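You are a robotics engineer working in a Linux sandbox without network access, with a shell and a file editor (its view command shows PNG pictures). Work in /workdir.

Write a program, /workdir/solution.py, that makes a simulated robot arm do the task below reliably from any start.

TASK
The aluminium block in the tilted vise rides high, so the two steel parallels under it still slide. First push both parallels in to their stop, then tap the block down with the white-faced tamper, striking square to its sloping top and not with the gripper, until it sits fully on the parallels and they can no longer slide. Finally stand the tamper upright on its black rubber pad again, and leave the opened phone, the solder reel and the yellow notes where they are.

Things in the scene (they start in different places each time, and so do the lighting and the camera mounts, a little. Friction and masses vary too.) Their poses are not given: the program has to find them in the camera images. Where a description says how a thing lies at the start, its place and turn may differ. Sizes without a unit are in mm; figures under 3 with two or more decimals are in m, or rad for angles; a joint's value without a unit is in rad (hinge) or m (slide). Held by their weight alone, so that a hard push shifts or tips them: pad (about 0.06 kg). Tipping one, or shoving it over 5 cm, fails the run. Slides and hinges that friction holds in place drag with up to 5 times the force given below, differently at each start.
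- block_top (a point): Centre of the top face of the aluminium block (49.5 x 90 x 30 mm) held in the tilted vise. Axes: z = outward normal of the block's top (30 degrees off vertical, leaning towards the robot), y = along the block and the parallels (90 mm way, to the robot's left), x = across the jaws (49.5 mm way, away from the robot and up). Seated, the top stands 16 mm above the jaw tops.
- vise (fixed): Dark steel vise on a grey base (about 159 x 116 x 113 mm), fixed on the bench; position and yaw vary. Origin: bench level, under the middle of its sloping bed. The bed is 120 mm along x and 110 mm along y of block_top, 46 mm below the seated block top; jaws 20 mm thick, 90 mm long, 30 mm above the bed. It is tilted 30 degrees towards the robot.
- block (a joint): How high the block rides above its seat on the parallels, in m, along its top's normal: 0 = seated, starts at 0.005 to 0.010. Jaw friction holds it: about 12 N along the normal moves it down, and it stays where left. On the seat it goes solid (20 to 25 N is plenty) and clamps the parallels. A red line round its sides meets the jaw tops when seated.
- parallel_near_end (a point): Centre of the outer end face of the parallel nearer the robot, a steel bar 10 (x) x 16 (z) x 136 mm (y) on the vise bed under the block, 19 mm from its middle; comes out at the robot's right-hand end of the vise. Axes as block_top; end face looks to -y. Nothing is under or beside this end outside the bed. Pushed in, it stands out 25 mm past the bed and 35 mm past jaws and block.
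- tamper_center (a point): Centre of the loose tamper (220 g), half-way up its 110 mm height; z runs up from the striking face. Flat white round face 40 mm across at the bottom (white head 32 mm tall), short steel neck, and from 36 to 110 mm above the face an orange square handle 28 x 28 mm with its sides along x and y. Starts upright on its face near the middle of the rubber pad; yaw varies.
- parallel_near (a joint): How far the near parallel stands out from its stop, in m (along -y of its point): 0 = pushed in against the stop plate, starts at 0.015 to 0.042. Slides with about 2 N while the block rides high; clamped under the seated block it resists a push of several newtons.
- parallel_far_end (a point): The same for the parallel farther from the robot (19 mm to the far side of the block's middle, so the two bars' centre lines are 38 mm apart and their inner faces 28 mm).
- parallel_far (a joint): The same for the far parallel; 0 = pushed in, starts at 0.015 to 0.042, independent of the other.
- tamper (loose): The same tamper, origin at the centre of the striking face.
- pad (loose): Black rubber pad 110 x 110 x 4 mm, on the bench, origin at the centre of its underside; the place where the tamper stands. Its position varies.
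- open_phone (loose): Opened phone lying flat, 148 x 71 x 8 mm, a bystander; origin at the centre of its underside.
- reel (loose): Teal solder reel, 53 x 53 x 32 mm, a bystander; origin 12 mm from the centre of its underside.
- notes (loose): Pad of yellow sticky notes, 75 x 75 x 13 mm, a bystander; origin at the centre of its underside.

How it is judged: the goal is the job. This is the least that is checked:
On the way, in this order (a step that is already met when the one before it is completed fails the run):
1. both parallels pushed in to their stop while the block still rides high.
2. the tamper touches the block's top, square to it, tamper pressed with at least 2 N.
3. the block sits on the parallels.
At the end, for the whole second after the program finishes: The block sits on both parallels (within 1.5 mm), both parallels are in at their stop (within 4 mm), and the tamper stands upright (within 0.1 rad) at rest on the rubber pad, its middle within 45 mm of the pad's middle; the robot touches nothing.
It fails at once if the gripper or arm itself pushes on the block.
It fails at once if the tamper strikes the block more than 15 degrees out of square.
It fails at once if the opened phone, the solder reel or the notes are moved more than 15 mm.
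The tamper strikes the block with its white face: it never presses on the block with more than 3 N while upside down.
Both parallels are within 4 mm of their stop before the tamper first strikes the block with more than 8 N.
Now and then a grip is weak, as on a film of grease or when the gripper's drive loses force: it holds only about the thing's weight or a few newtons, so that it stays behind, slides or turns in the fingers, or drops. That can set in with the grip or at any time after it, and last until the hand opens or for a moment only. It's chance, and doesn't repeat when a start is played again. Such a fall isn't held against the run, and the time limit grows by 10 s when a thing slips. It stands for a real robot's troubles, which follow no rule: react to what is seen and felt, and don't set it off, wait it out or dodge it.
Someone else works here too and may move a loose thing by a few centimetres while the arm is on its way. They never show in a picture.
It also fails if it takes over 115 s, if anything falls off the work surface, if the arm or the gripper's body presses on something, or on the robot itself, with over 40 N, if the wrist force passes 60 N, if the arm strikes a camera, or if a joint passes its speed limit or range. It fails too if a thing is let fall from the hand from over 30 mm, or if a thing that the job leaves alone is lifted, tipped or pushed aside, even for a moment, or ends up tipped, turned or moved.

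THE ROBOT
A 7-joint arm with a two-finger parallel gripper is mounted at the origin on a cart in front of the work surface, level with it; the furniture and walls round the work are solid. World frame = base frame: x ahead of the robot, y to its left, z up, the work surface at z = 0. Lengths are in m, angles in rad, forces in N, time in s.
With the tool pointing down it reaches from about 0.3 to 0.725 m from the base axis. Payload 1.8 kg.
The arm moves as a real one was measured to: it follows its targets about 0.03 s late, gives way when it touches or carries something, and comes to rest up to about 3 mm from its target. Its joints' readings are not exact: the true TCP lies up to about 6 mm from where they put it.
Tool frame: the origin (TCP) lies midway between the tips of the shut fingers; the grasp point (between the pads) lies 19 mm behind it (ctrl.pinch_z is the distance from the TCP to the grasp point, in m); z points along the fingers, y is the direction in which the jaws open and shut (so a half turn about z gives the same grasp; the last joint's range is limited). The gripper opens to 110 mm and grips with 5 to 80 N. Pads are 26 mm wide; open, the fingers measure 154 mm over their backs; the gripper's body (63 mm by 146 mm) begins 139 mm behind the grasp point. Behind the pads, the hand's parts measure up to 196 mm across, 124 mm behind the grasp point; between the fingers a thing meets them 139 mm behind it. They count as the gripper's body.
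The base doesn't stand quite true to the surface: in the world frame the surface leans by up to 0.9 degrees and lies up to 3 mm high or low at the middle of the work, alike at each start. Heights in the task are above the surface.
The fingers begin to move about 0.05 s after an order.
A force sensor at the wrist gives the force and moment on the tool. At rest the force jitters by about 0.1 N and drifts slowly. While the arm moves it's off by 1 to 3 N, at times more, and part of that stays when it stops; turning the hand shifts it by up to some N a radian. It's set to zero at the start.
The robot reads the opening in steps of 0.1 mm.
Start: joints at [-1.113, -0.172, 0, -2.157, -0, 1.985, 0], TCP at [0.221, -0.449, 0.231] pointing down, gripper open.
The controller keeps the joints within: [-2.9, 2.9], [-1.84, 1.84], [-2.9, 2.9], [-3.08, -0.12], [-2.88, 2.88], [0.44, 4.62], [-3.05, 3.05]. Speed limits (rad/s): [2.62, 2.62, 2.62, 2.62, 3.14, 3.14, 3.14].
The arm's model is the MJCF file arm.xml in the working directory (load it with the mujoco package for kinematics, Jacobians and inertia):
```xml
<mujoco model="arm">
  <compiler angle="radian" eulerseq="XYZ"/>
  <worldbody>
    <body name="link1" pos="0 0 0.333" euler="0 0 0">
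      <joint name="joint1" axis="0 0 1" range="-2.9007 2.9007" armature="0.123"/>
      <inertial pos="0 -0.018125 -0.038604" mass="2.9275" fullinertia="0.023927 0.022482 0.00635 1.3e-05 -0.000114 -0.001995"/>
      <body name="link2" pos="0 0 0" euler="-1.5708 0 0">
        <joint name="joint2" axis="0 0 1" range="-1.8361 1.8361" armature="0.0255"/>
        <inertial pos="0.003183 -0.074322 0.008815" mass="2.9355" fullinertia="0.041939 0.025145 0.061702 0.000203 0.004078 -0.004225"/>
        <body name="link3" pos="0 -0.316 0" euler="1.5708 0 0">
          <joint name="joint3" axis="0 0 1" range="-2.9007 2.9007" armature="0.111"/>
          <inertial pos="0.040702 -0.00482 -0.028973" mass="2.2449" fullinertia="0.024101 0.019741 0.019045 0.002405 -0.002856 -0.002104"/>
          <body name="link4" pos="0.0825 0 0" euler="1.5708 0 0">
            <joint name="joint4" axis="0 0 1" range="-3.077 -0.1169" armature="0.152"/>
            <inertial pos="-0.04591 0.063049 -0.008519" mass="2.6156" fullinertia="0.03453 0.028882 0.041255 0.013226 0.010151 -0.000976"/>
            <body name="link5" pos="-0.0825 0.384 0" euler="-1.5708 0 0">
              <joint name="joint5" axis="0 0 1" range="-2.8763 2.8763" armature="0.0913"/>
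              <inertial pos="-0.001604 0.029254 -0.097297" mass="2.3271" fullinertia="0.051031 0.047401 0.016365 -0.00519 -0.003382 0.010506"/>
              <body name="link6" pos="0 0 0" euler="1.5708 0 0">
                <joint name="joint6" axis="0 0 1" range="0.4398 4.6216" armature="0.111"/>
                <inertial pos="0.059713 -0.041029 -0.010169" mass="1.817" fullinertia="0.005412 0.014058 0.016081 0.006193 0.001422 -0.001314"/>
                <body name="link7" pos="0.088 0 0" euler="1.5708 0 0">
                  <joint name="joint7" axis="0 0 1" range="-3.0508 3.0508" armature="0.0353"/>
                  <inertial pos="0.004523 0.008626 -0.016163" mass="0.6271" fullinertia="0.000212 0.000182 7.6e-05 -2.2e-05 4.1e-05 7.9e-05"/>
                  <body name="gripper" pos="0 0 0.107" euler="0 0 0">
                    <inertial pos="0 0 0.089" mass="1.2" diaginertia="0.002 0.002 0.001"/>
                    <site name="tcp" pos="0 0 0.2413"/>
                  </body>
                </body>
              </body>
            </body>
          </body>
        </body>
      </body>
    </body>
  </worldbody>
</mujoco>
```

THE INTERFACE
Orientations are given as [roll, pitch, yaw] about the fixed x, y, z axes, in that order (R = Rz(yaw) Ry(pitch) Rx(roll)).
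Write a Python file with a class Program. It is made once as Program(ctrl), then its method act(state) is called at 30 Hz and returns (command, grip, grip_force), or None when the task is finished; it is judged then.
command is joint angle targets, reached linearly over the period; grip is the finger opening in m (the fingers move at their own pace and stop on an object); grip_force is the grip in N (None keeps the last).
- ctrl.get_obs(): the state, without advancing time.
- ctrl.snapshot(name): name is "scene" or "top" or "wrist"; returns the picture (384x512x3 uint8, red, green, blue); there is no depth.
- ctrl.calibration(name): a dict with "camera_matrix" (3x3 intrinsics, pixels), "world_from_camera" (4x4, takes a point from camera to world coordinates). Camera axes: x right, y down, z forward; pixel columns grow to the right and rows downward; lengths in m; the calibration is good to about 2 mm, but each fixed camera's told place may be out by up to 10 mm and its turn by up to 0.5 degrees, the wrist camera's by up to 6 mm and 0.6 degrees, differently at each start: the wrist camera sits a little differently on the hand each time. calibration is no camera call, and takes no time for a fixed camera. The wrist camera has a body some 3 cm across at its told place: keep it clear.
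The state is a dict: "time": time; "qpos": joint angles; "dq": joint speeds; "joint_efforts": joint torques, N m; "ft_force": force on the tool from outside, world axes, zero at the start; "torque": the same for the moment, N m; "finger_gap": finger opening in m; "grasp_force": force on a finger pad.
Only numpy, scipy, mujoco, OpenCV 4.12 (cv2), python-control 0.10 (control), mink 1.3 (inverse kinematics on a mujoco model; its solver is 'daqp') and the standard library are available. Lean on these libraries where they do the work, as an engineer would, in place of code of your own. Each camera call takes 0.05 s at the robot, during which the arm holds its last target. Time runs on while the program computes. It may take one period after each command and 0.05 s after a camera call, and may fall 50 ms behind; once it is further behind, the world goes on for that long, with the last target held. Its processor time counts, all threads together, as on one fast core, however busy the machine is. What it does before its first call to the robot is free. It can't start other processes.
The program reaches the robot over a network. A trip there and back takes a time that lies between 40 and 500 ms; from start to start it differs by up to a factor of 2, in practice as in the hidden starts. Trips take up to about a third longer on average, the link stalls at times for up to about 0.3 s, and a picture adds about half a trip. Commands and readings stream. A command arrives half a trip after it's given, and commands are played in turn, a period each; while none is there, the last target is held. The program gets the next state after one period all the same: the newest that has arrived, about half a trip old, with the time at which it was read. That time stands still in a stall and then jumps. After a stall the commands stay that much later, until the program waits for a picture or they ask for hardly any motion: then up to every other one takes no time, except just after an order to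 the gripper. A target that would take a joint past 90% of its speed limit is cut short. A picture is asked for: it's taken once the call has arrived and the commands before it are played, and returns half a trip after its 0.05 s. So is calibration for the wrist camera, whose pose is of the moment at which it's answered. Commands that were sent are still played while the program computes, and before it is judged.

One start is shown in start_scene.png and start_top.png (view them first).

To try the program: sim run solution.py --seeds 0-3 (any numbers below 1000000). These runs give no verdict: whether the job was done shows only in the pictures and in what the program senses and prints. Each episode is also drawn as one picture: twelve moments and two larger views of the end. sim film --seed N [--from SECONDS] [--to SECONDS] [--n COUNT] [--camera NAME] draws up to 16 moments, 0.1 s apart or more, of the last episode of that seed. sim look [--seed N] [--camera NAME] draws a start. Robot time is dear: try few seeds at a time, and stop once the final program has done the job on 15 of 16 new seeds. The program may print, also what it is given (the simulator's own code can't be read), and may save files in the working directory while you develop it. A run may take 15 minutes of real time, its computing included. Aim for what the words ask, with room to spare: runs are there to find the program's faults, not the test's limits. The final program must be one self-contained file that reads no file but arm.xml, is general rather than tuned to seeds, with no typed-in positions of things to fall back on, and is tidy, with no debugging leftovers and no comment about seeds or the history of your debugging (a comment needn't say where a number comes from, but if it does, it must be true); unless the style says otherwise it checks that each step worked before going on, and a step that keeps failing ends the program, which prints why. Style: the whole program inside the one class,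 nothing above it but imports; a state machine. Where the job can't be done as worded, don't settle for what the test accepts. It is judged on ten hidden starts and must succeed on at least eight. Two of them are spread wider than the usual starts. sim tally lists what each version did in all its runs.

View /workdir/start_scene.png

View /workdir/start_top.png

```bash
cd /workdir; ls -la; sim --help; sim run --help; sim look --help; sim film --help; nproc; python -c "import matplotlib; print(1)"
```

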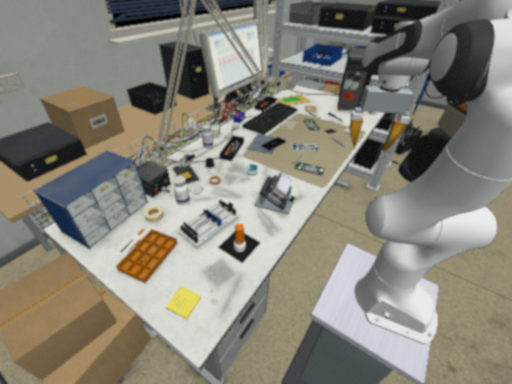

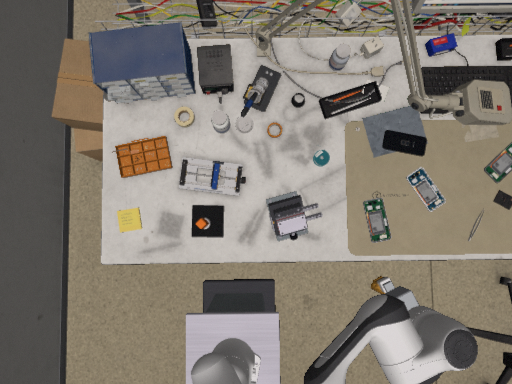

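```text
total 612
drwxr-xr-x  3 agent agent   4096 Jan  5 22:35 .
drwxr-xr-x 23 root  root    4096 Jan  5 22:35 ..
-rw-r--r--  1 agent agent   2519 Jan  1  1970 arm.xml
drwxr-xr-x  2 agent agent   4096 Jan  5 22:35 pics
-rw-r--r--  1 agent agent 298473 Jan  1  1970 start_scene.png
-rw-r--r--  1 agent agent 307527 Jan  1  1970 start_top.png
usage: sim [-h] {run,look,film,tally} ...

positional arguments:
  {run,look,film,tally}

options:
  -h, --help            show this help message and exit
usage: sim run [-h] [--seeds SEEDS] [--film] program

positional arguments:
  program

options:
  -h, --help     show this help message and exit
  --seeds SEEDS
  --film
usage: sim look [-h] [--seed SEED] [--camera CAMERA]

options:
  -h, --help       show this help message and exit
  --seed SEED
  --camera CAMERA
usage: sim film [-h] [--seed SEED] [--from START] [--to STOP] [--n N]
                [--camera CAMERA]

options:
  -h, --help       show this help message and exit
  --seed SEED
  --from START
  --to STOP
  --n N
  --camera CAMERA
4
1
```

```bash
cd /workdir; ls pics; sim tally; for s in 0 1 2 3; do sim look --seed $s --camera top; done; sim look --seed 0 --camera wrist;  sim look --seed 0; ls pics; python -c "
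import cv2,glob
for f in glob.glob('pics/*'): print(f,cv2.imread(f).shape)"
```

```text
no runs yet
picture: /workdir/pics/look_1.png
picture: /workdir/pics/look_2.png
picture: /workdir/pics/look_3.png
picture: /workdir/pics/look_4.png
picture: /workdir/pics/look_5.png
picture: /workdir/pics/look_6.png
look_1.png
look_2.png
look_3.png
look_4.png
look_5.png
look_6.png
pics/look_5.png (384, 512, 3)
pics/look_4.png (384, 512, 3)
pics/look_3.png (384, 512, 3)
pics/look_6.png (384, 512, 3)
pics/look_1.png (384, 512, 3)
pics/look_2.png (384, 512, 3)
```

```bash
cd /workdir; python -c "
import cv2,numpy as np
im=[cv2.resize(cv2.imread(f'pics/look_{i}.png')[110:290,120:420],None,fx=3,fy=3,interpolation=cv2.INTER_CUBIC) for i in (1,2,3,4)]
cv2.imwrite('m.png',np.vstack([np.hstack(im[:2]),np.hstack(im[2:])]))"
```

View /workdir/m.png

View /workdir/pics/look_5.png

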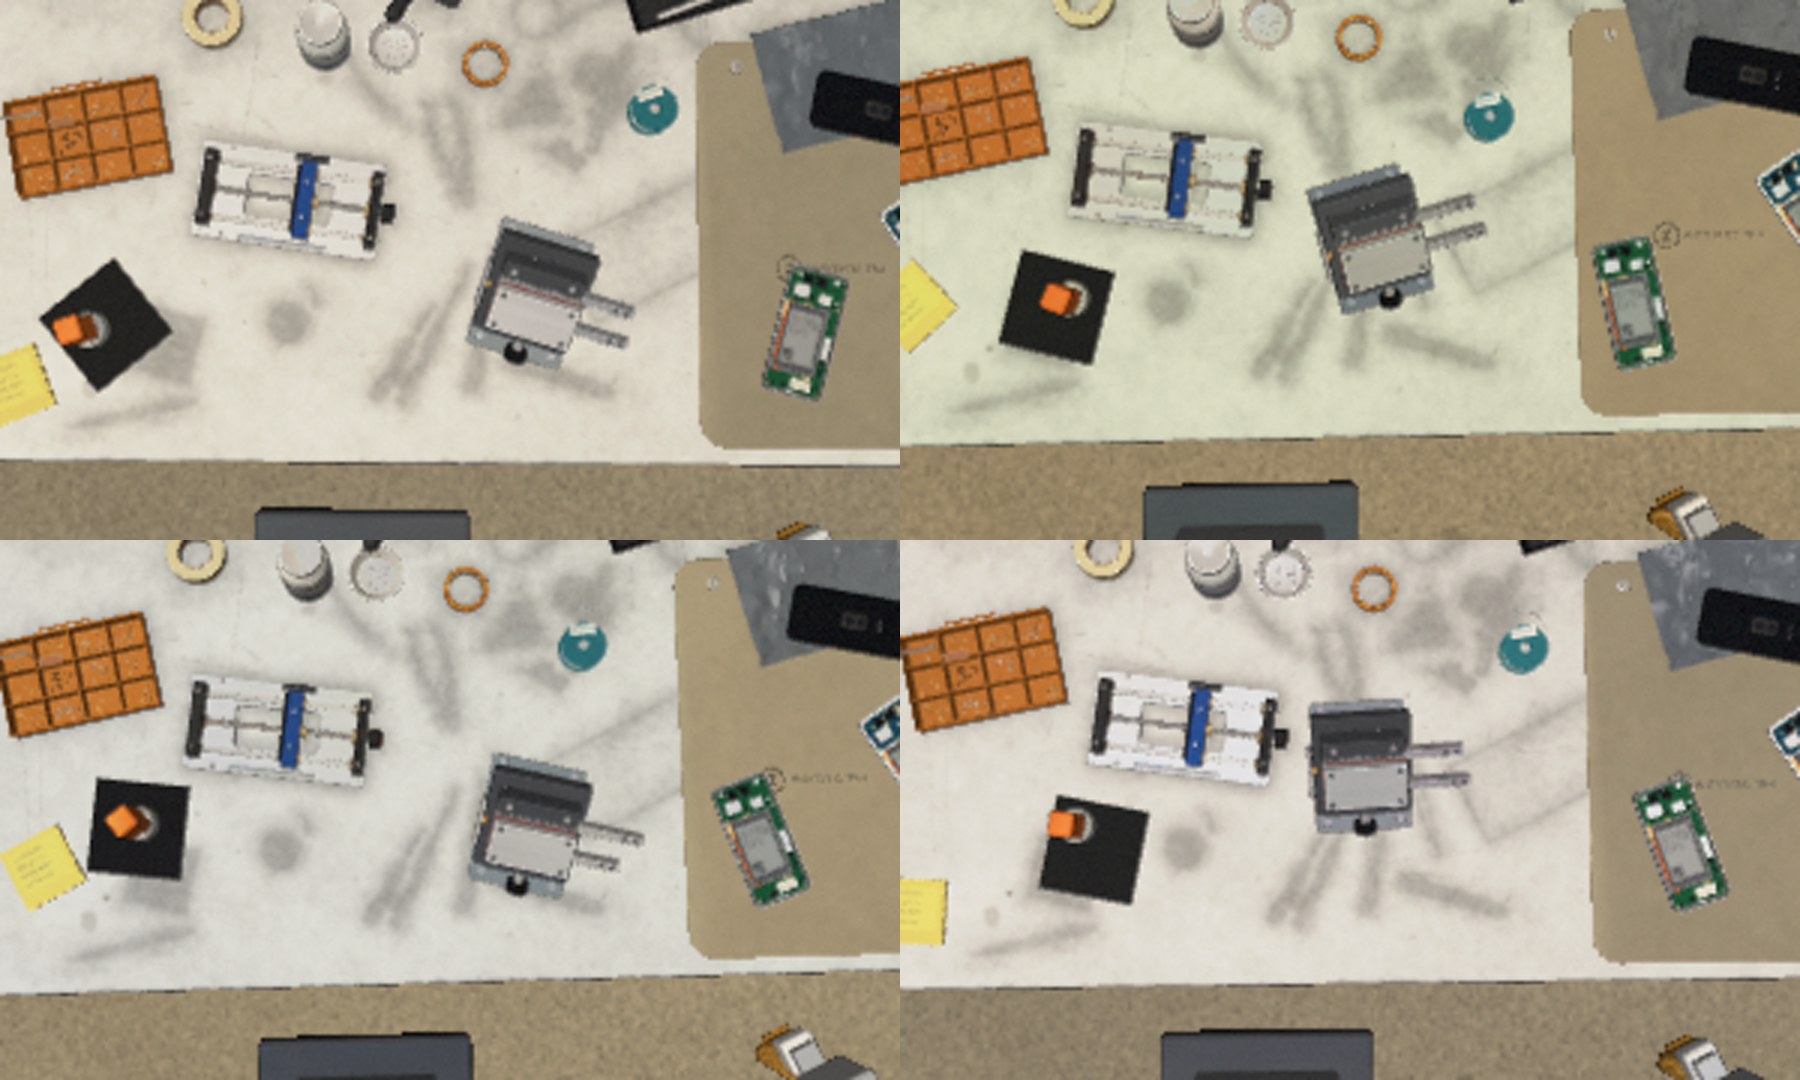

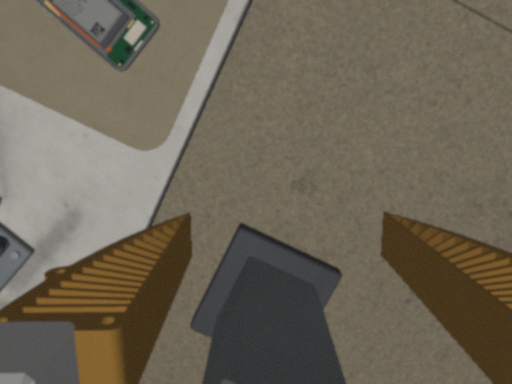

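```bash
cd /workdir; mkdir -p d; cat > probe0.py <<'E'
import numpy as np, pickle, time, mujoco, glob
class Program:
    def __init__(s, ctrl):
        s.c=ctrl
    def act(s, st):
        np.set_printoptions(precision=4,suppress=True)
        c=s.c; out={}
        for n in ('top','scene','wrist'):
            out[n]=(c.snapshot(n),c.calibration(n)); print(n,out[n][1],c.get_obs()['time'])
        print(st, c.pinch_z,[a for a in dir(c) if not a.startswith('_')])
        m=mujoco.MjModel.from_xml_path('arm.xml');d=mujoco.MjData(m);d.qpos[:]=st['qpos'];mujoco.mj_kinematics(m,d)
        T=np.eye(4);T[:3,:3]=d.site_xmat[0].reshape(3,3);T[:3,3]=d.site_xpos[0]
        print(T);print(np.linalg.inv(T)@out['wrist'][1]['world_from_camera'])
        pickle.dump(out,open('d/start_%d.pkl'%len(glob.glob('d/start_*')),'wb'))
        return None
E
sim run probe0.py --seeds 0; sim run probe0.py --seeds 1; ls d
```

```text
seed 0: ran (3.61 s)
  peaks (forces smoothed over 0.04 s; joint_speed as a share of its limit): {'wrist_N': 0.06, 'joint_speed': 0.0}
  printed:
    top {'camera_matrix': array([[407.1001,   0.    , 252.3383],
           [  0.    , 407.1001, 190.2886],
           [  0.    ,   0.    ,   1.    ]]), 'world_from_camera': array([[-0.0002, -0.9984,  0.0573,  0.4972],
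           [-1.    ,  0.0002,  0.0014, -0.0576],
           [-0.0015, -0.0573, -0.9984,  1.4069],
           [ 0.    ,  0.    ,  0.    ,  1.    ]])} 0.425
    scene {'camera_matrix': array([[265.3893,   0.    , 247.8134],
           [  0.    , 265.3893, 190.194 ],
           [  0.    ,   0.    ,   1.    ]]), 'world_from_camera': array([[-0.8331, -0.3552,  0.4239,  0.1107],
           [-0.5529,  0.5523, -0.6239,  0.5367],
           [-0.0126, -0.7542, -0.6566,  0.7473],
           [ 0.    ,  0.    ,  0.    ,  1.    ]])} 1.0917
    wrist {'camera_matrix': array([[396.0267,   0.    , 256.7845],
           [  0.    , 396.0267, 191.2334],
           [  0.    ,   0.    ,   1.    ]]), 'world_from_camera': array([[-0.897 , -0.4324, -0.092 ,  0.2649],
           [-0.442 ,  0.8779,  0.1841, -0.5007],
           [ 0.0011,  0.2058, -0.9786,  0.4518],
           [ 0.    ,  0.    ,  0.    ,  1.    ]])} 2.0833
    {'time': 0.0, 'qpos': array([-1.113 , -0.1724,  0.    , -2.1589, -0.    ,  1.9845,  0.    ]), 'dq': array([-0.0011, -0.0007, -0.0008, -0.0001,  0.0005,  0.0015,  0.0003]), 'joint_efforts': array([  0.1978, -27.173 ,   0.1296,  26.0474,   0.7519,   3.0033,
            -0.0636]), 'ft_force': array([0., 0., 0.]), 'torque': array([-0.0017, -0.0011, -0.0025]), 'grasp_force': 0.0, 'finger_gap': 0.11044799999999999} 0.0189 ['Unreachable', 'calibration', 'get_obs', 'pinch_z', 'snapshot']
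    [[ 0.442  -0.897  -0.0009  0.2205]
     [-0.897  -0.442   0.0018 -0.4476]
     [-0.0021  0.     -1.      0.2304]
     [ 0.      0.      0.      1.    ]]
    [[ 0.0001 -0.979  -0.2038  0.0668]
     [ 1.     -0.0002  0.0011 -0.0163]
     [-0.0011 -0.2038  0.979  -0.2216]
     [ 0.      0.      0.      1.    ]]
1 run
seed 1: ran (2.94 s)
  peaks (forces smoothed over 0.04 s; joint_speed as a share of its limit): {'wrist_N': 0.06, 'joint_speed': 0.0}
  printed:
    top {'camera_matrix': array([[407.1001,   0.    , 252.3383],
           [  0.    , 407.1001, 190.2886],
           [  0.    ,   0.    ,   1.    ]]), 'world_from_camera': array([[-0.0191, -0.9993,  0.033 ,  0.492 ],
           [-0.9998,  0.0191, -0.0012, -0.0668],
           [ 0.0006, -0.0331, -0.9995,  1.3993],
           [ 0.    ,  0.    ,  0.    ,  1.    ]])} 0.3
    scene {'camera_matrix': array([[265.3893,   0.    , 247.8134],
           [  0.    , 265.3893, 190.194 ],
           [  0.    ,   0.    ,   1.    ]]), 'world_from_camera': array([[-0.8016, -0.3932,  0.4504,  0.1286],
           [-0.5979,  0.526 , -0.6048,  0.5563],
           [ 0.0009, -0.7541, -0.6568,  0.746 ],
           [ 0.    ,  0.    ,  0.    ,  1.    ]])} 0.7833
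    wrist {'camera_matrix': array([[396.0267,   0.    , 256.7845],
           [  0.    , 396.0267, 191.2334],
           [  0.    ,   0.    ,   1.    ]]), 'world_from_camera': array([[-0.897 , -0.4324, -0.092 ,  0.2649],
           [-0.442 ,  0.8779,  0.1841, -0.5007],
           [ 0.0011,  0.2058, -0.9786,  0.4518],
           [ 0.    ,  0.    ,  0.    ,  1.    ]])} 1.5167
    {'time': 0.0, 'qpos': array([-1.113 , -0.1724,  0.    , -2.1589, -0.    ,  1.9845, -0.    ]), 'dq': array([-0.001 , -0.0002,  0.0014,  0.0009,  0.0007,  0.0006,  0.0007]), 'joint_efforts': array([  0.1996, -27.1597,   0.136 ,  26.0633,   0.7638,   3.0085,
            -0.0638]), 'ft_force': array([0., 0., 0.]), 'torque': array([ 0.0025, -0.0057,  0.0017]), 'grasp_force': 0.0, 'finger_gap': 0.11044799999999999} 0.0189 ['Unreachable', 'calibration', 'get_obs', 'pinch_z', 'snapshot']
    [[ 0.442  -0.897  -0.0009  0.2205]
     [-0.897  -0.442   0.0018 -0.4476]
     [-0.002   0.     -1.      0.2304]
     [ 0.      0.      0.      1.    ]]
    [[ 0.     -0.979  -0.2038  0.0668]
     [ 1.     -0.0002  0.0011 -0.0163]
     [-0.0011 -0.2038  0.979  -0.2216]
     [ 0.      0.      0.      1.    ]]
1 run
start_0.pkl
start_1.pkl
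```

```bash
cd /workdir; cat > probe1.py <<'E'
import numpy as np, pickle, time, mujoco, glob, mink
from scipy.spatial.transform import Rotation as Rot, Slerp
class Program:
    def __init__(s, ctrl):
        s.c=ctrl
        s.m=mujoco.MjModel.from_xml_path('arm.xml');s.d=mujoco.MjData(s.m)
        s.cfg=mink.Configuration(s.m)
        s.task=mink.FrameTask('tcp','site',1.0,0.3,lm_damping=1e-3)
        s.post=mink.PostureTask(s.m,np.array([0,0,5e-3,0,0,0,0.]));s.post.set_target(np.zeros(7))
        s.g=None;s.grip=0.11;s.out=[];s.log=[]
    def fk(s,q):
        s.d.qpos[:]=q;mujoco.mj_kinematics(s.m,s.d);return s.d.site_xpos[0].copy(),s.d.site_xmat[0].reshape(3,3).copy()
    def ik(s,p,R):
        s.cfg.update(s.q);s.task.set_target(mink.SE3.from_rotation_and_translation(mink.SO3.from_matrix(R),p))
        for _ in range(3): s.cfg.integrate_inplace(mink.solve_ik(s.cfg,[s.task,s.post],1.0,'daqp',1e-6),1.0)
        s.q=s.cfg.q.copy()
    def move(s,p,R,T):
        p0,R0=s.fk(s.q);sl=Slerp([0,1],Rot.from_matrix([R0,R]));n=int(T*30)
        for i in range(1,n+1):
            u=i/n;u=u**3*(10-15*u+6*u*u);s.ik(p0+(np.array(p)-p0)*u,sl(u).as_matrix());yield
        for i in range(12): yield
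    def snap(s,n='wrist'):
        im=s.c.snapshot(n);s.out.append((im,s.c.calibration(n),s.c.get_obs(),s.q.copy()))
    def run(s):
        D=np.diag([1.,-1,-1]);E=lambda yaw,pitch=0,roll=0:Rot.from_euler('xyz',[roll,pitch,yaw],degrees=True).as_matrix()
        v=np.array([.498,-.199,.09]);yaw=-16
        s.snap('top');s.snap()
        def view(t,R,dist):
            R=R@D; cam=t-dist*R@np.array([-.02,0,1.]); return cam-R@np.array([.0668,-.0163,-.2216]),R
        for R,dist in ((E(yaw),.33),(E(yaw,-30),.30),(E(yaw,-20,30),.33),(E(yaw,-50),.32)):
            yield from s.move(*view(v,R,dist),2);s.snap()
        s.grip=0
        yield from s.move(*view(v,E(yaw,-20,-30),.33),2);s.snap()
        s.grip=.11
        t=np.array([.476,.293,.08])
        for R,dist in ((E(0),.33),(E(0,-30),.33)):
            yield from s.move(*view(t,R,dist),2.5);s.snap()
        pickle.dump((s.out,s.log),open('d/p1.pkl','wb'))
    def act(s, st):
        if s.g is None: s.q=np.array(st['qpos']);s.g=s.run()
        s.st=st;s.log.append((st,s.q.copy()))
        try: next(s.g)
        except StopIteration: return None
        return s.q,s.grip,20
E
sim run probe1.py --seeds 0; python -c "
import pickle,cv2,numpy as np
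o,l=pickle.load(open('d/p1.pkl','rb'))
im=[cv2.resize(x[0][...,::-1],None,fx=2,fy=2,interpolation=cv2.INTER_CUBIC) for x in o[1:]]
cv2.imwrite('m.png',np.vstack([np.hstack(im[1:3]),np.hstack(im[3:5])]))
cv2.imwrite('m2.png',np.vstack([np.hstack(im[5:7]),np.hstack([im[7],im[0]])]))"
```

View /workdir/m.png

View /workdir/m2.png

```text
seed 0: ran (27.99 s)
  peaks (forces smoothed over 0.04 s; joint_speed as a share of its limit): {'wrist_N': 7.28, 'joint_speed': 1.0}
seed 0 drawn, picture: /workdir/pics/film_3_0.png
1 run
```

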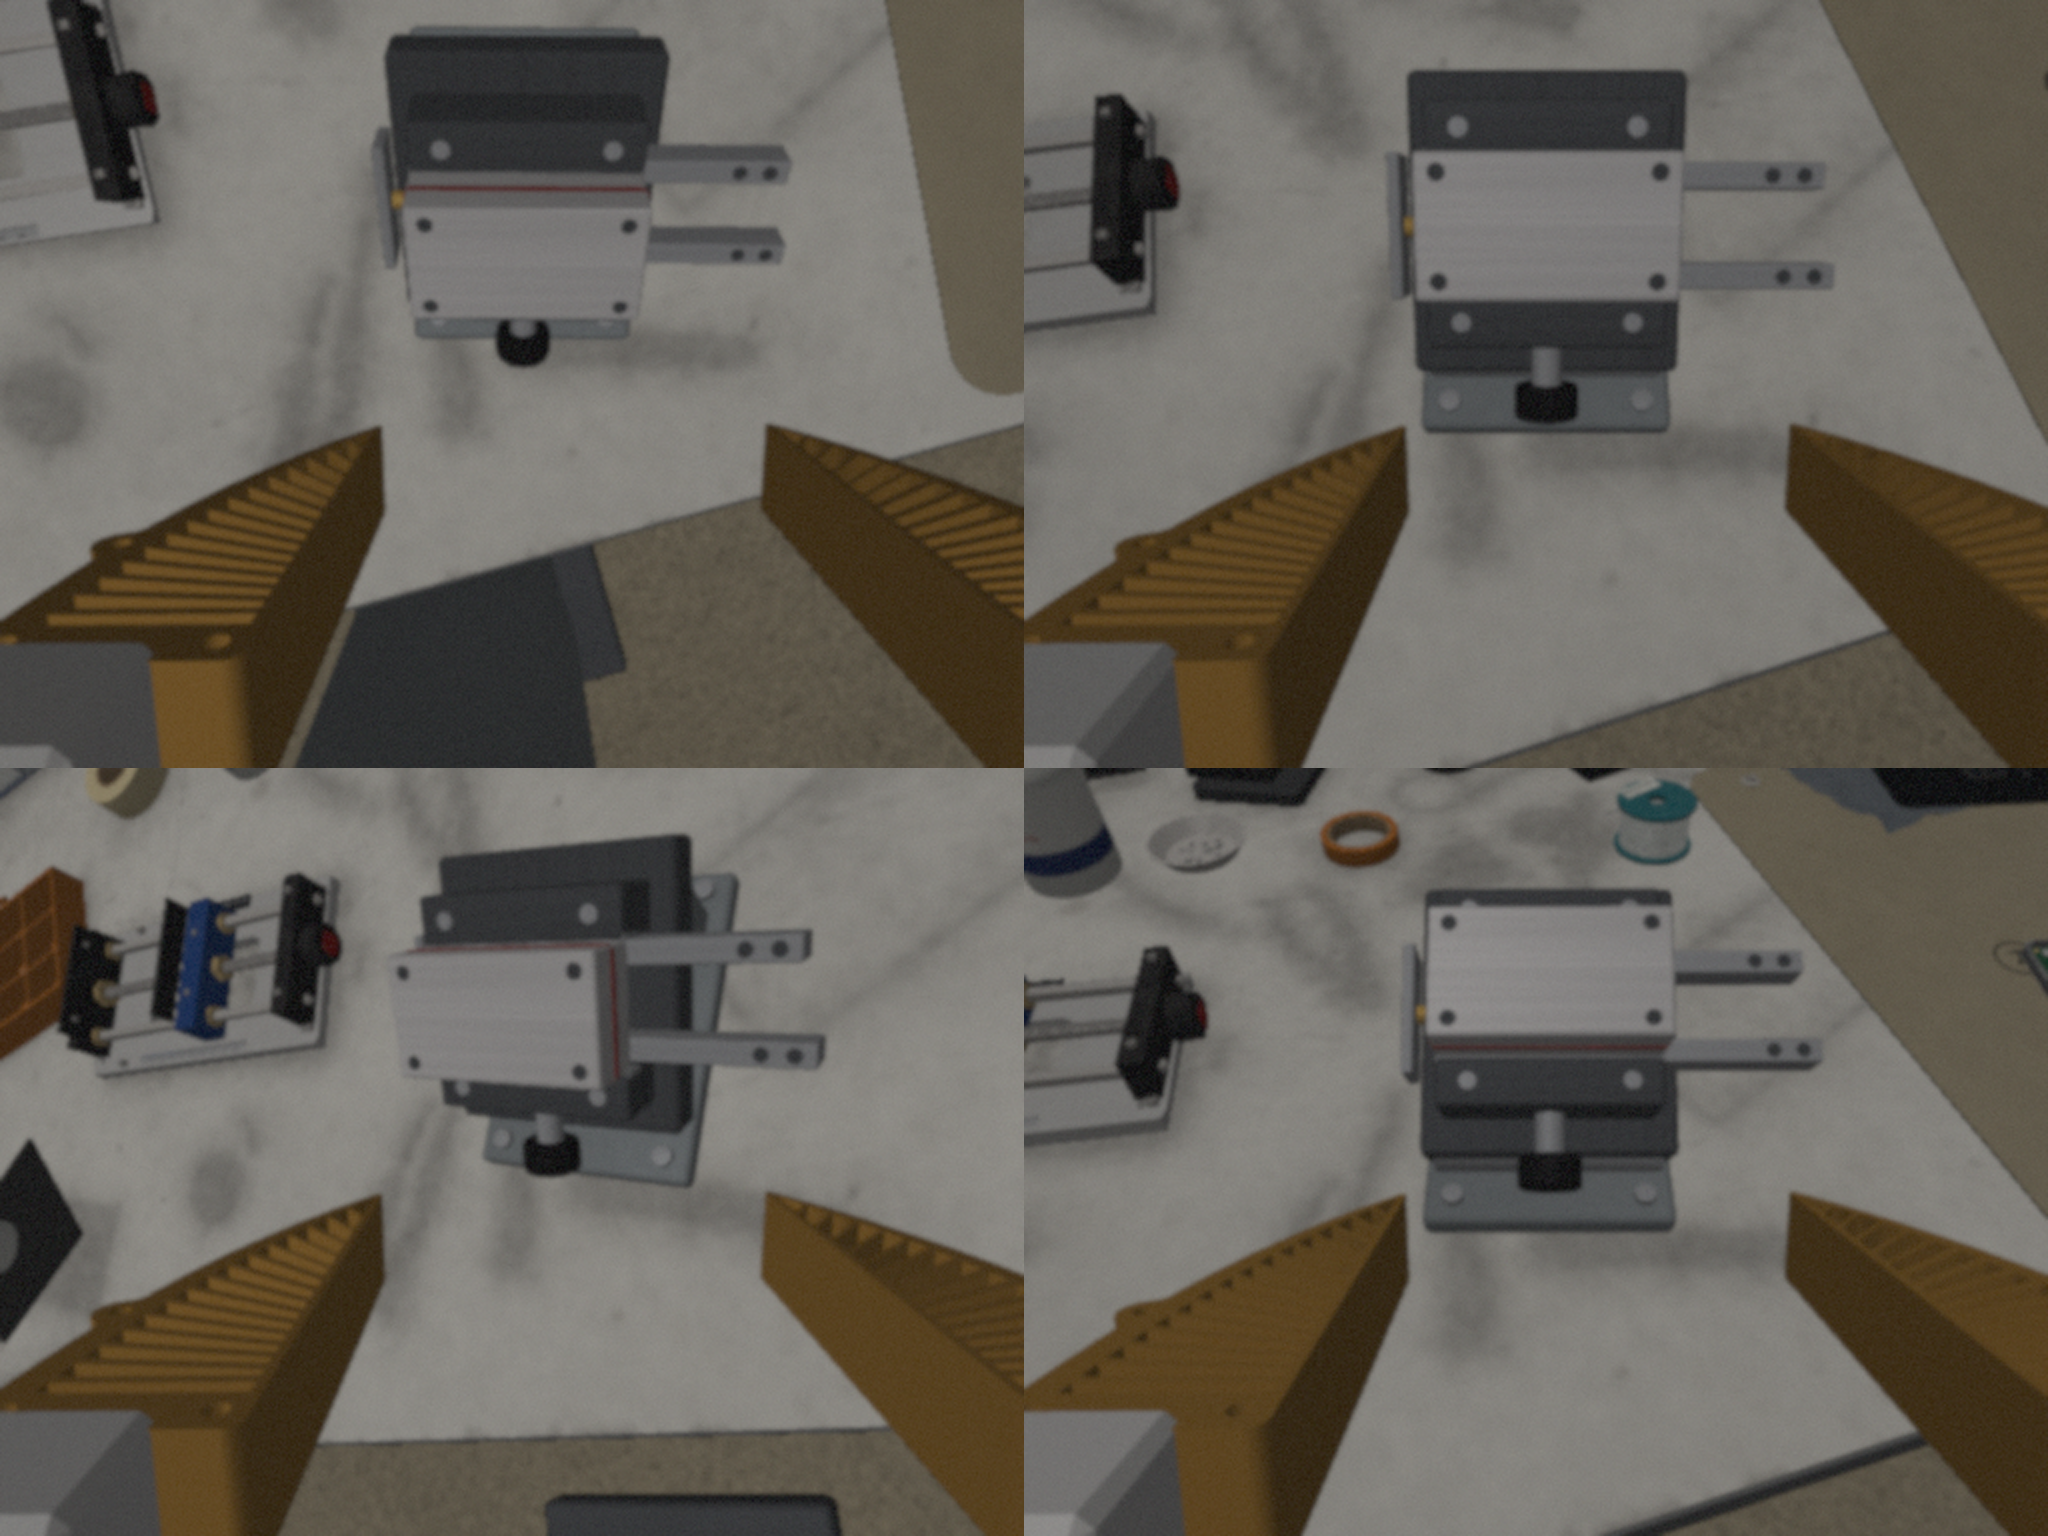

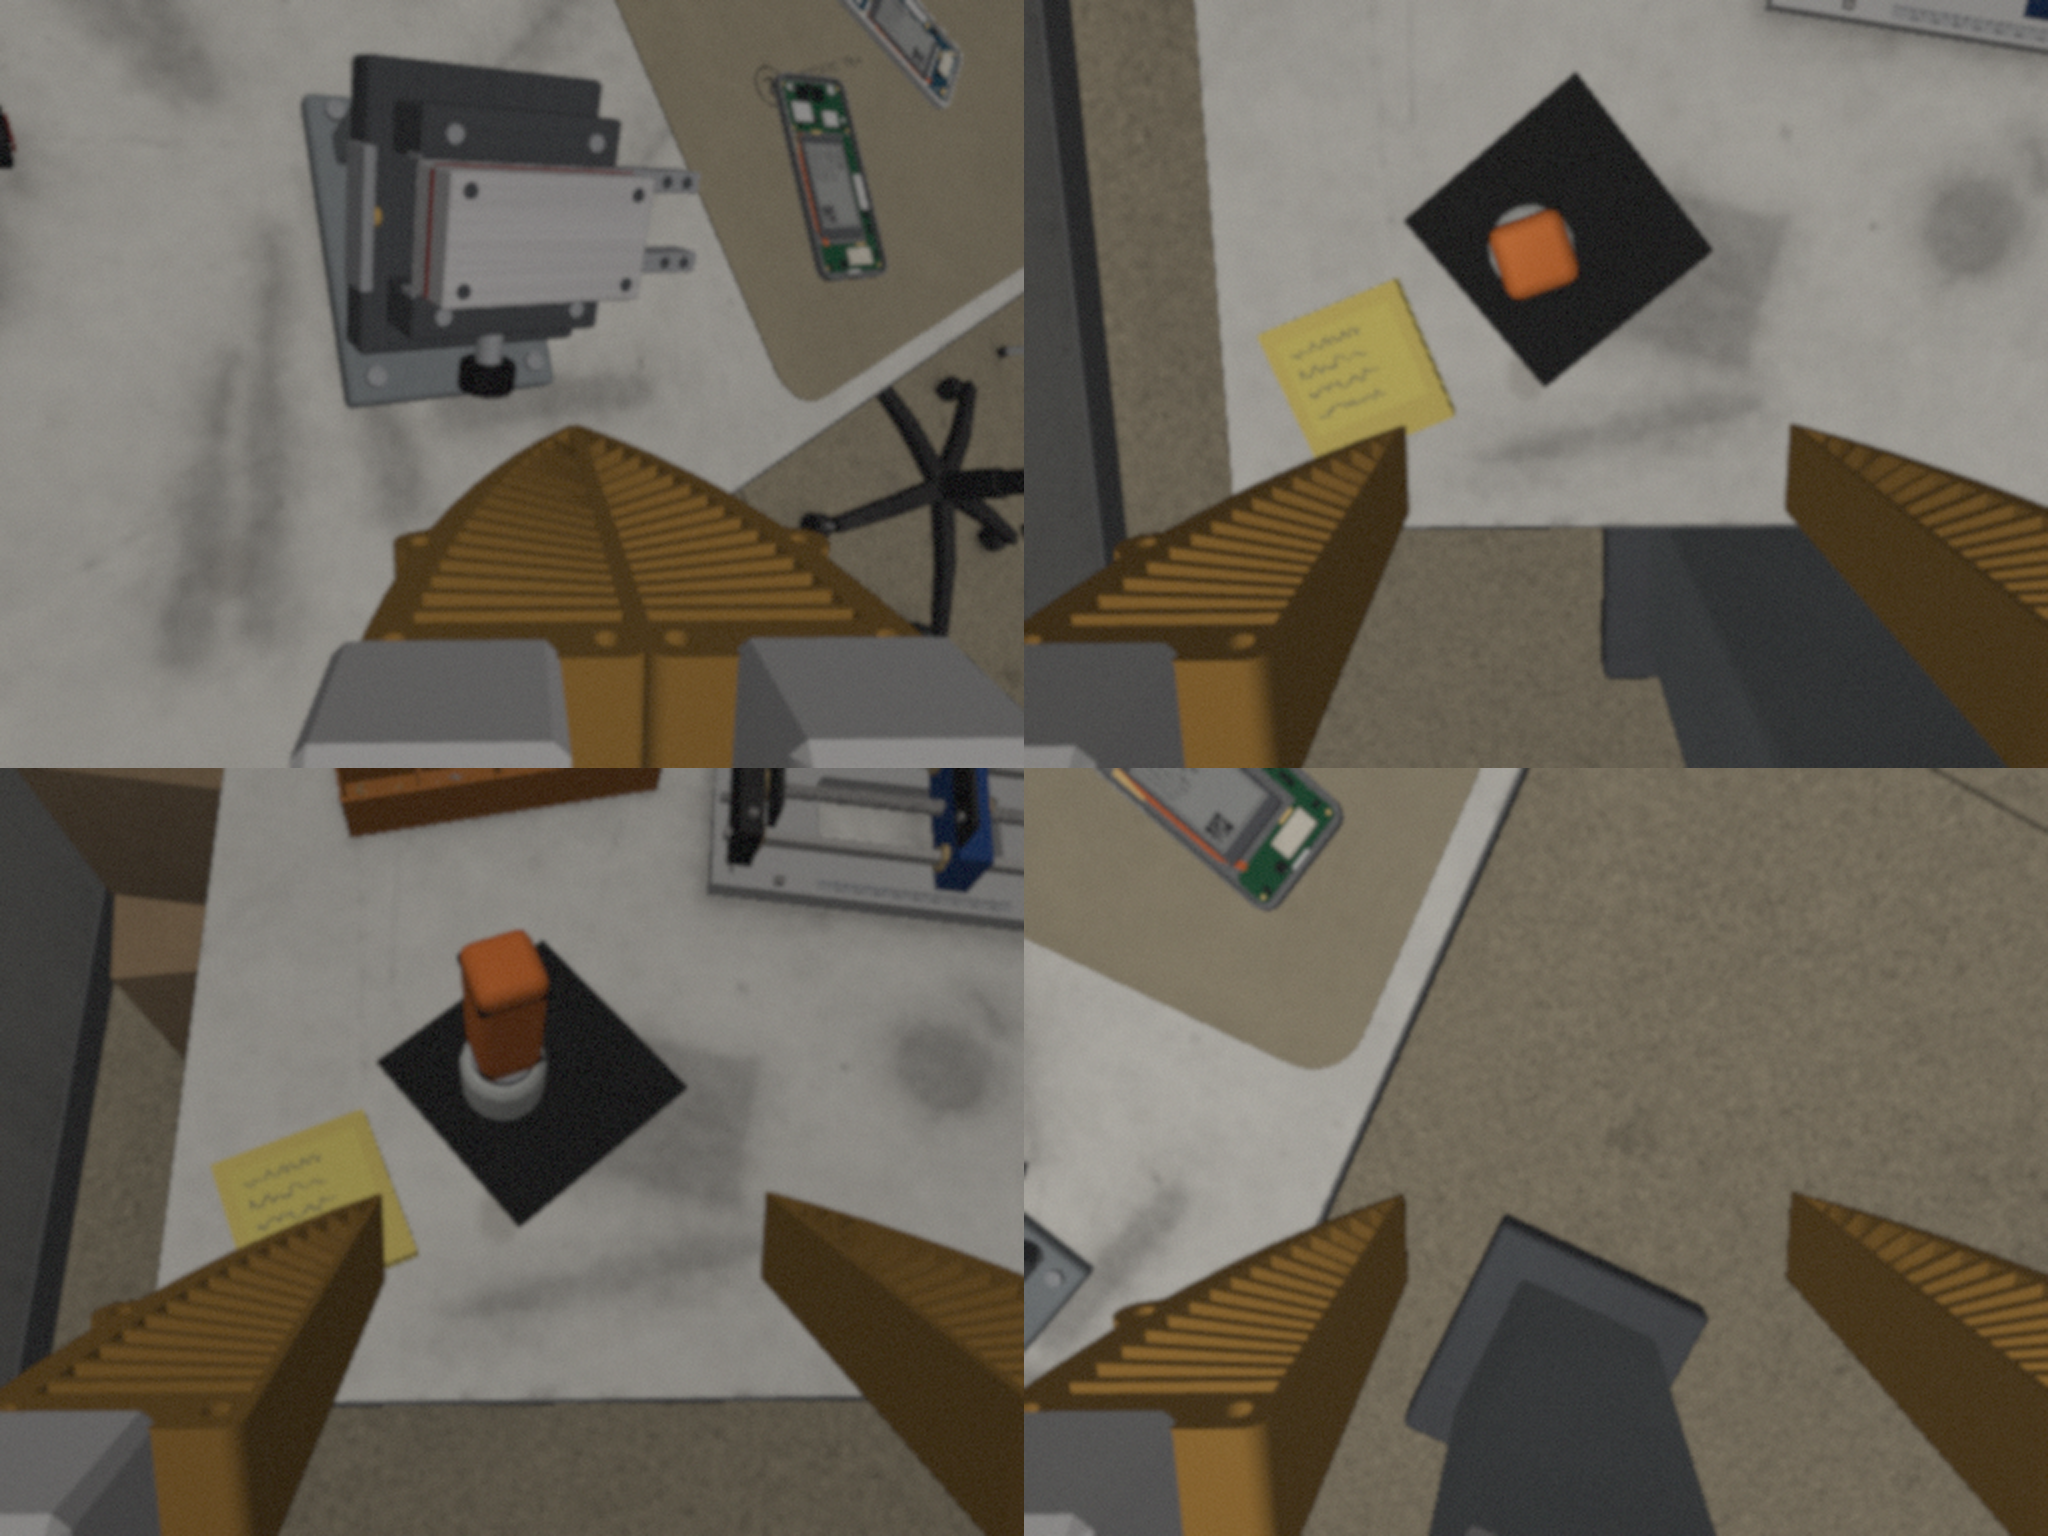

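```bash
cd /workdir; cat > ba.py <<'E'
import pickle,cv2,numpy as np,mujoco
from scipy.optimize import least_squares
from scipy.spatial.transform import Rotation as Rot
np.set_printoptions(precision=4,suppress=True,linewidth=150)
o,l=pickle.load(open('d/p1.pkl','rb'))
m=mujoco.MjModel.from_xml_path('arm.xml');d=mujoco.MjData(m)
def fk(q):
    d.qpos[:]=q;mujoco.mj_kinematics(m,d);T=np.eye(4);T[:3,:3]=d.site_xmat[0].reshape(3,3);T[:3,3]=d.site_xpos[0];return T
import matplotlib.pyplot as plt
f,a=plt.subplots(4,1,figsize=(14,12));Q=np.array([x[1] for x in l])
a[0].plot(Q);a[1].plot(np.diff(Q,axis=0)*30);a[2].plot([x[0]['dq'] for x in l]);a[3].plot([x[0]['ft_force'] for x in l]);plt.savefig('m.png')
for x in o[1:]:
    print(x[2]['qpos'],(np.linalg.inv(fk(x[2]['qpos']))@x[1]['world_from_camera'])[:3,3],(fk(x[2]['qpos'])-fk(x[3]))[:3,3],x[2]['ft_force'],x[2]['finger_gap'])
# pixel guesses in the 2x mosaic
P={'hFL':[(424,225),(1436,171),(402,972),(1448,922),(471,190)],'hFR':[(629,226),(1661,171),(573,971),(1651,922),(638,195)],
'hNL':[(430,306),(1438,282),(413,1062),(1447,1017),(464,291)],'hNR':[(620,307),(1658,282),(579,1072),(1654,1017),(626,285)],
'sFL':[(440,150),(1457,126),(444,920),None,(456,133)],'sFR':[(613,151),(1638,126),(588,914),None,(597,143)],
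'sNL':[None,(1461,323),None,(1467,1080),(443,317)],'sNR':[None,(1633,323),None,(1633,1080),(577,310)],
'pF1':[(770,173),(1805,175),(780,948),(1784,960),(687,183)],'pF2':[(740,173),(1773,175),(745,949),(1755,960),(667,182)],
'pN1':[(765,255),(1814,276),(795,1056),(1804,1049),(684,262)],'pN2':[(737,255),(1783,276),(760,1055),(1774,1049),(665,262)],
'bL':[None,(1449,399),(502,1138),(1452,1193),(378,376)],'bR':[None,(1642,399),(661,1156),(1646,1193),(535,361)]}
obs=[]
for j,(k,v) in enumerate(P.items()):
    for i,p in enumerate(v):
        if p is None: continue
        u=(np.array([p[0]%1024,p[1]%768])+.5)/2-.5
        g=o[2+i][0].astype(np.float32).mean(2); r=cv2.GaussianBlur(g,(0,0),1.8)-cv2.GaussianBlur(g,(0,0),2.6)
        if k[0] in 'hp': r=-r
        for _ in range(4):
            w=np.maximum(cv2.getRectSubPix(r,(11,11),tuple(u)),0)**2;yy,xx=np.mgrid[-5:6,-5:6];w*=(xx**2+yy**2<=25);u=u+[(w*xx).sum()/w.sum(),(w*yy).sum()/w.sum()]
        obs.append((i,j,u))
def res(x):
    E=np.eye(4);E[:3,:3]=Rot.from_rotvec(x[:3]).as_matrix();E[:3,3]=x[3:6];X=x[37:].reshape(-1,3);r=[]
    for i,j,u in obs:
        e=x[7+6*i:13+6*i];F=np.eye(4);F[:3,:3]=Rot.from_rotvec(e[:3]).as_matrix();F[:3,3]=e[3:]
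        T=o[2+i][1]['world_from_camera']@E@F;c=T[:3,:3].T@(X[j]-T[:3,3]);c=c/c[2];c[:2]*=1+x[6]*(c[0]**2+c[1]**2);r+=list(((o[2+i][1]['camera_matrix']@c)[:2]-u)/.2)
    return np.r_[r,x[:3]/.006,x[3:6]/.004,x[6]/.2,x[7:37]/np.tile([.002]*3+[.0007]*3,5)]
s=least_squares(res,np.r_[np.zeros(37),np.tile([.5,-.2,.08],len(P))],x_scale='jac',loss='soft_l1');x=s.x
print(x[:7],x[7:37].reshape(-1,6),np.std(s.fun[:2*len(obs)])*.2);X=x[37:].reshape(-1,3)
ey=X[0]+X[2]-X[1]-X[3];ey/=np.linalg.norm(ey);ex=X[4]+X[5]-X[6]-X[7];ex-=ey*(ex@ey);ex/=np.linalg.norm(ex);R=np.c_[ex,ey,np.cross(ex,ey)];c=X[4:8].mean(0)
print(c,Rot.from_matrix(R).as_euler('xyz',degrees=True))
for k,p in zip(P,X):print(k,R.T@(p-c)*1000,p)
E
python ba.py
```

View /workdir/m.png

View /workdir/pics/film_3_0.png

```text
[-1.113  -0.1724  0.     -2.1589 -0.      1.9845  0.    ] [ 0.0668 -0.0163 -0.2216] [-0. -0.  0.] [-0.042  -0.0378 -0.009 ] 0.11044799999999999
[-0.4312 -0.2141  0.0044 -2.2884 -0.      2.0727 -0.1468] [ 0.0668 -0.0163 -0.2216] [-0.0014  0.0004 -0.0006] [-0.6846 -0.0882  0.0355] 0.11003199999999999
[-0.4066 -0.5533 -0.0006 -3.0387  0.4249  2.9885 -0.531 ] [ 0.0668 -0.0163 -0.2216] [-0.0008 -0.0002 -0.0008] [-0.2872 -0.179  -0.271 ] 0.11003199999999999
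[-0.9207 -0.1484 -0.0027 -2.4589  0.7315  2.0988 -1.1842] [ 0.0668 -0.0163 -0.2216] [ 0.0002  0.0004 -0.0006] [-0.5957  0.0795  0.0471] 0.11003199999999999
[-0.4407 -0.5452  0.0022 -3.0293  2.5907  2.9025 -2.7065] [ 0.0668 -0.0163 -0.2216] [-0.0005  0.0013 -0.0004] [-0.412  -0.266  -0.3501] 0.11003199999999999
[ 0.2576  0.1206  0.0007 -2.2393  2.351   4.0966 -1.9834] [ 0.0668 -0.0163 -0.2216] [ 0.0002  0.0002 -0.0008] [-0.459  -0.1849 -0.3058] 0.000416
[ 0.1573  0.4507  0.5985 -1.5384  2.8709  4.3751 -2.3456] [ 0.0668 -0.0163 -0.2216] [ 0.0011 -0.0014 -0.0007] [-0.5579 -0.2547 -0.1391] 0.11003199999999999
[ 1.0893 -0.0145  0.0043 -2.3579  2.3777  3.8368 -1.4737] [ 0.0668 -0.0163 -0.2216] [-0.0004 -0.0003 -0.0002] [-0.5722 -0.2208 -0.05  ] 0.11003199999999999
[ 0.0016  0.0086  0.0025 -0.0035 -0.0032  0.0006  0.0063] [[ 0.0005 -0.0008 -0.0003 -0.0006 -0.0002 -0.0002]
 [ 0.0007  0.0002  0.001   0.0002  0.0003  0.0005]
 [ 0.0031 -0.0023 -0.0017 -0.0002 -0.0018 -0.0002]
 [-0.0026  0.0007  0.0018  0.0003 -0.     -0.0004]
 [-0.0013  0.0087 -0.0004  0.0001  0.0007  0.0002]] 0.14611557854369558
[ 0.4999 -0.203   0.0947] [ -0.63   -29.7655 -16.1455]
hFL [18.0929 37.0017 24.9326] [ 0.5137 -0.1681  0.125 ]
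hFR [ 18.0866 -37.274   24.9659] [ 0.4926 -0.2394  0.1257]
hNL [-17.8777  37.0299  25.0227] [ 0.4837 -0.1594  0.1072]
hNR [-17.8715 -37.281   24.9895] [ 0.4626 -0.2307  0.1079]
sFL [35.2099 32.0777 -0.0681] [ 0.5384 -0.1807  0.1118]
sFR [ 35.2367 -32.129    0.0681] [ 0.5202 -0.2423  0.1126]
sNL [-35.1837  32.1889  -0.1944] [ 0.4798 -0.1636  0.0768]
sNR [-35.263  -32.1376   0.1944] [ 0.4613 -0.2252  0.0777]
pF1 [ 19.0431 -97.5908 -14.4601] [ 0.495  -0.3033  0.0925]
pF2 [ 19.0702 -85.5597 -14.6144] [ 0.4985 -0.2918  0.0923]
pN1 [ -18.9767 -103.9157  -14.3555] [ 0.4615 -0.3002  0.0738]
pN2 [-19.1236 -91.8525 -14.6605] [ 0.4649 -0.2886  0.0734]
bL [-74.9532  42.3458 -44.0646] [ 0.4703 -0.1508  0.0188]
bR [-74.9422 -41.9827 -43.7352] [ 0.4463 -0.2316  0.0199]
```

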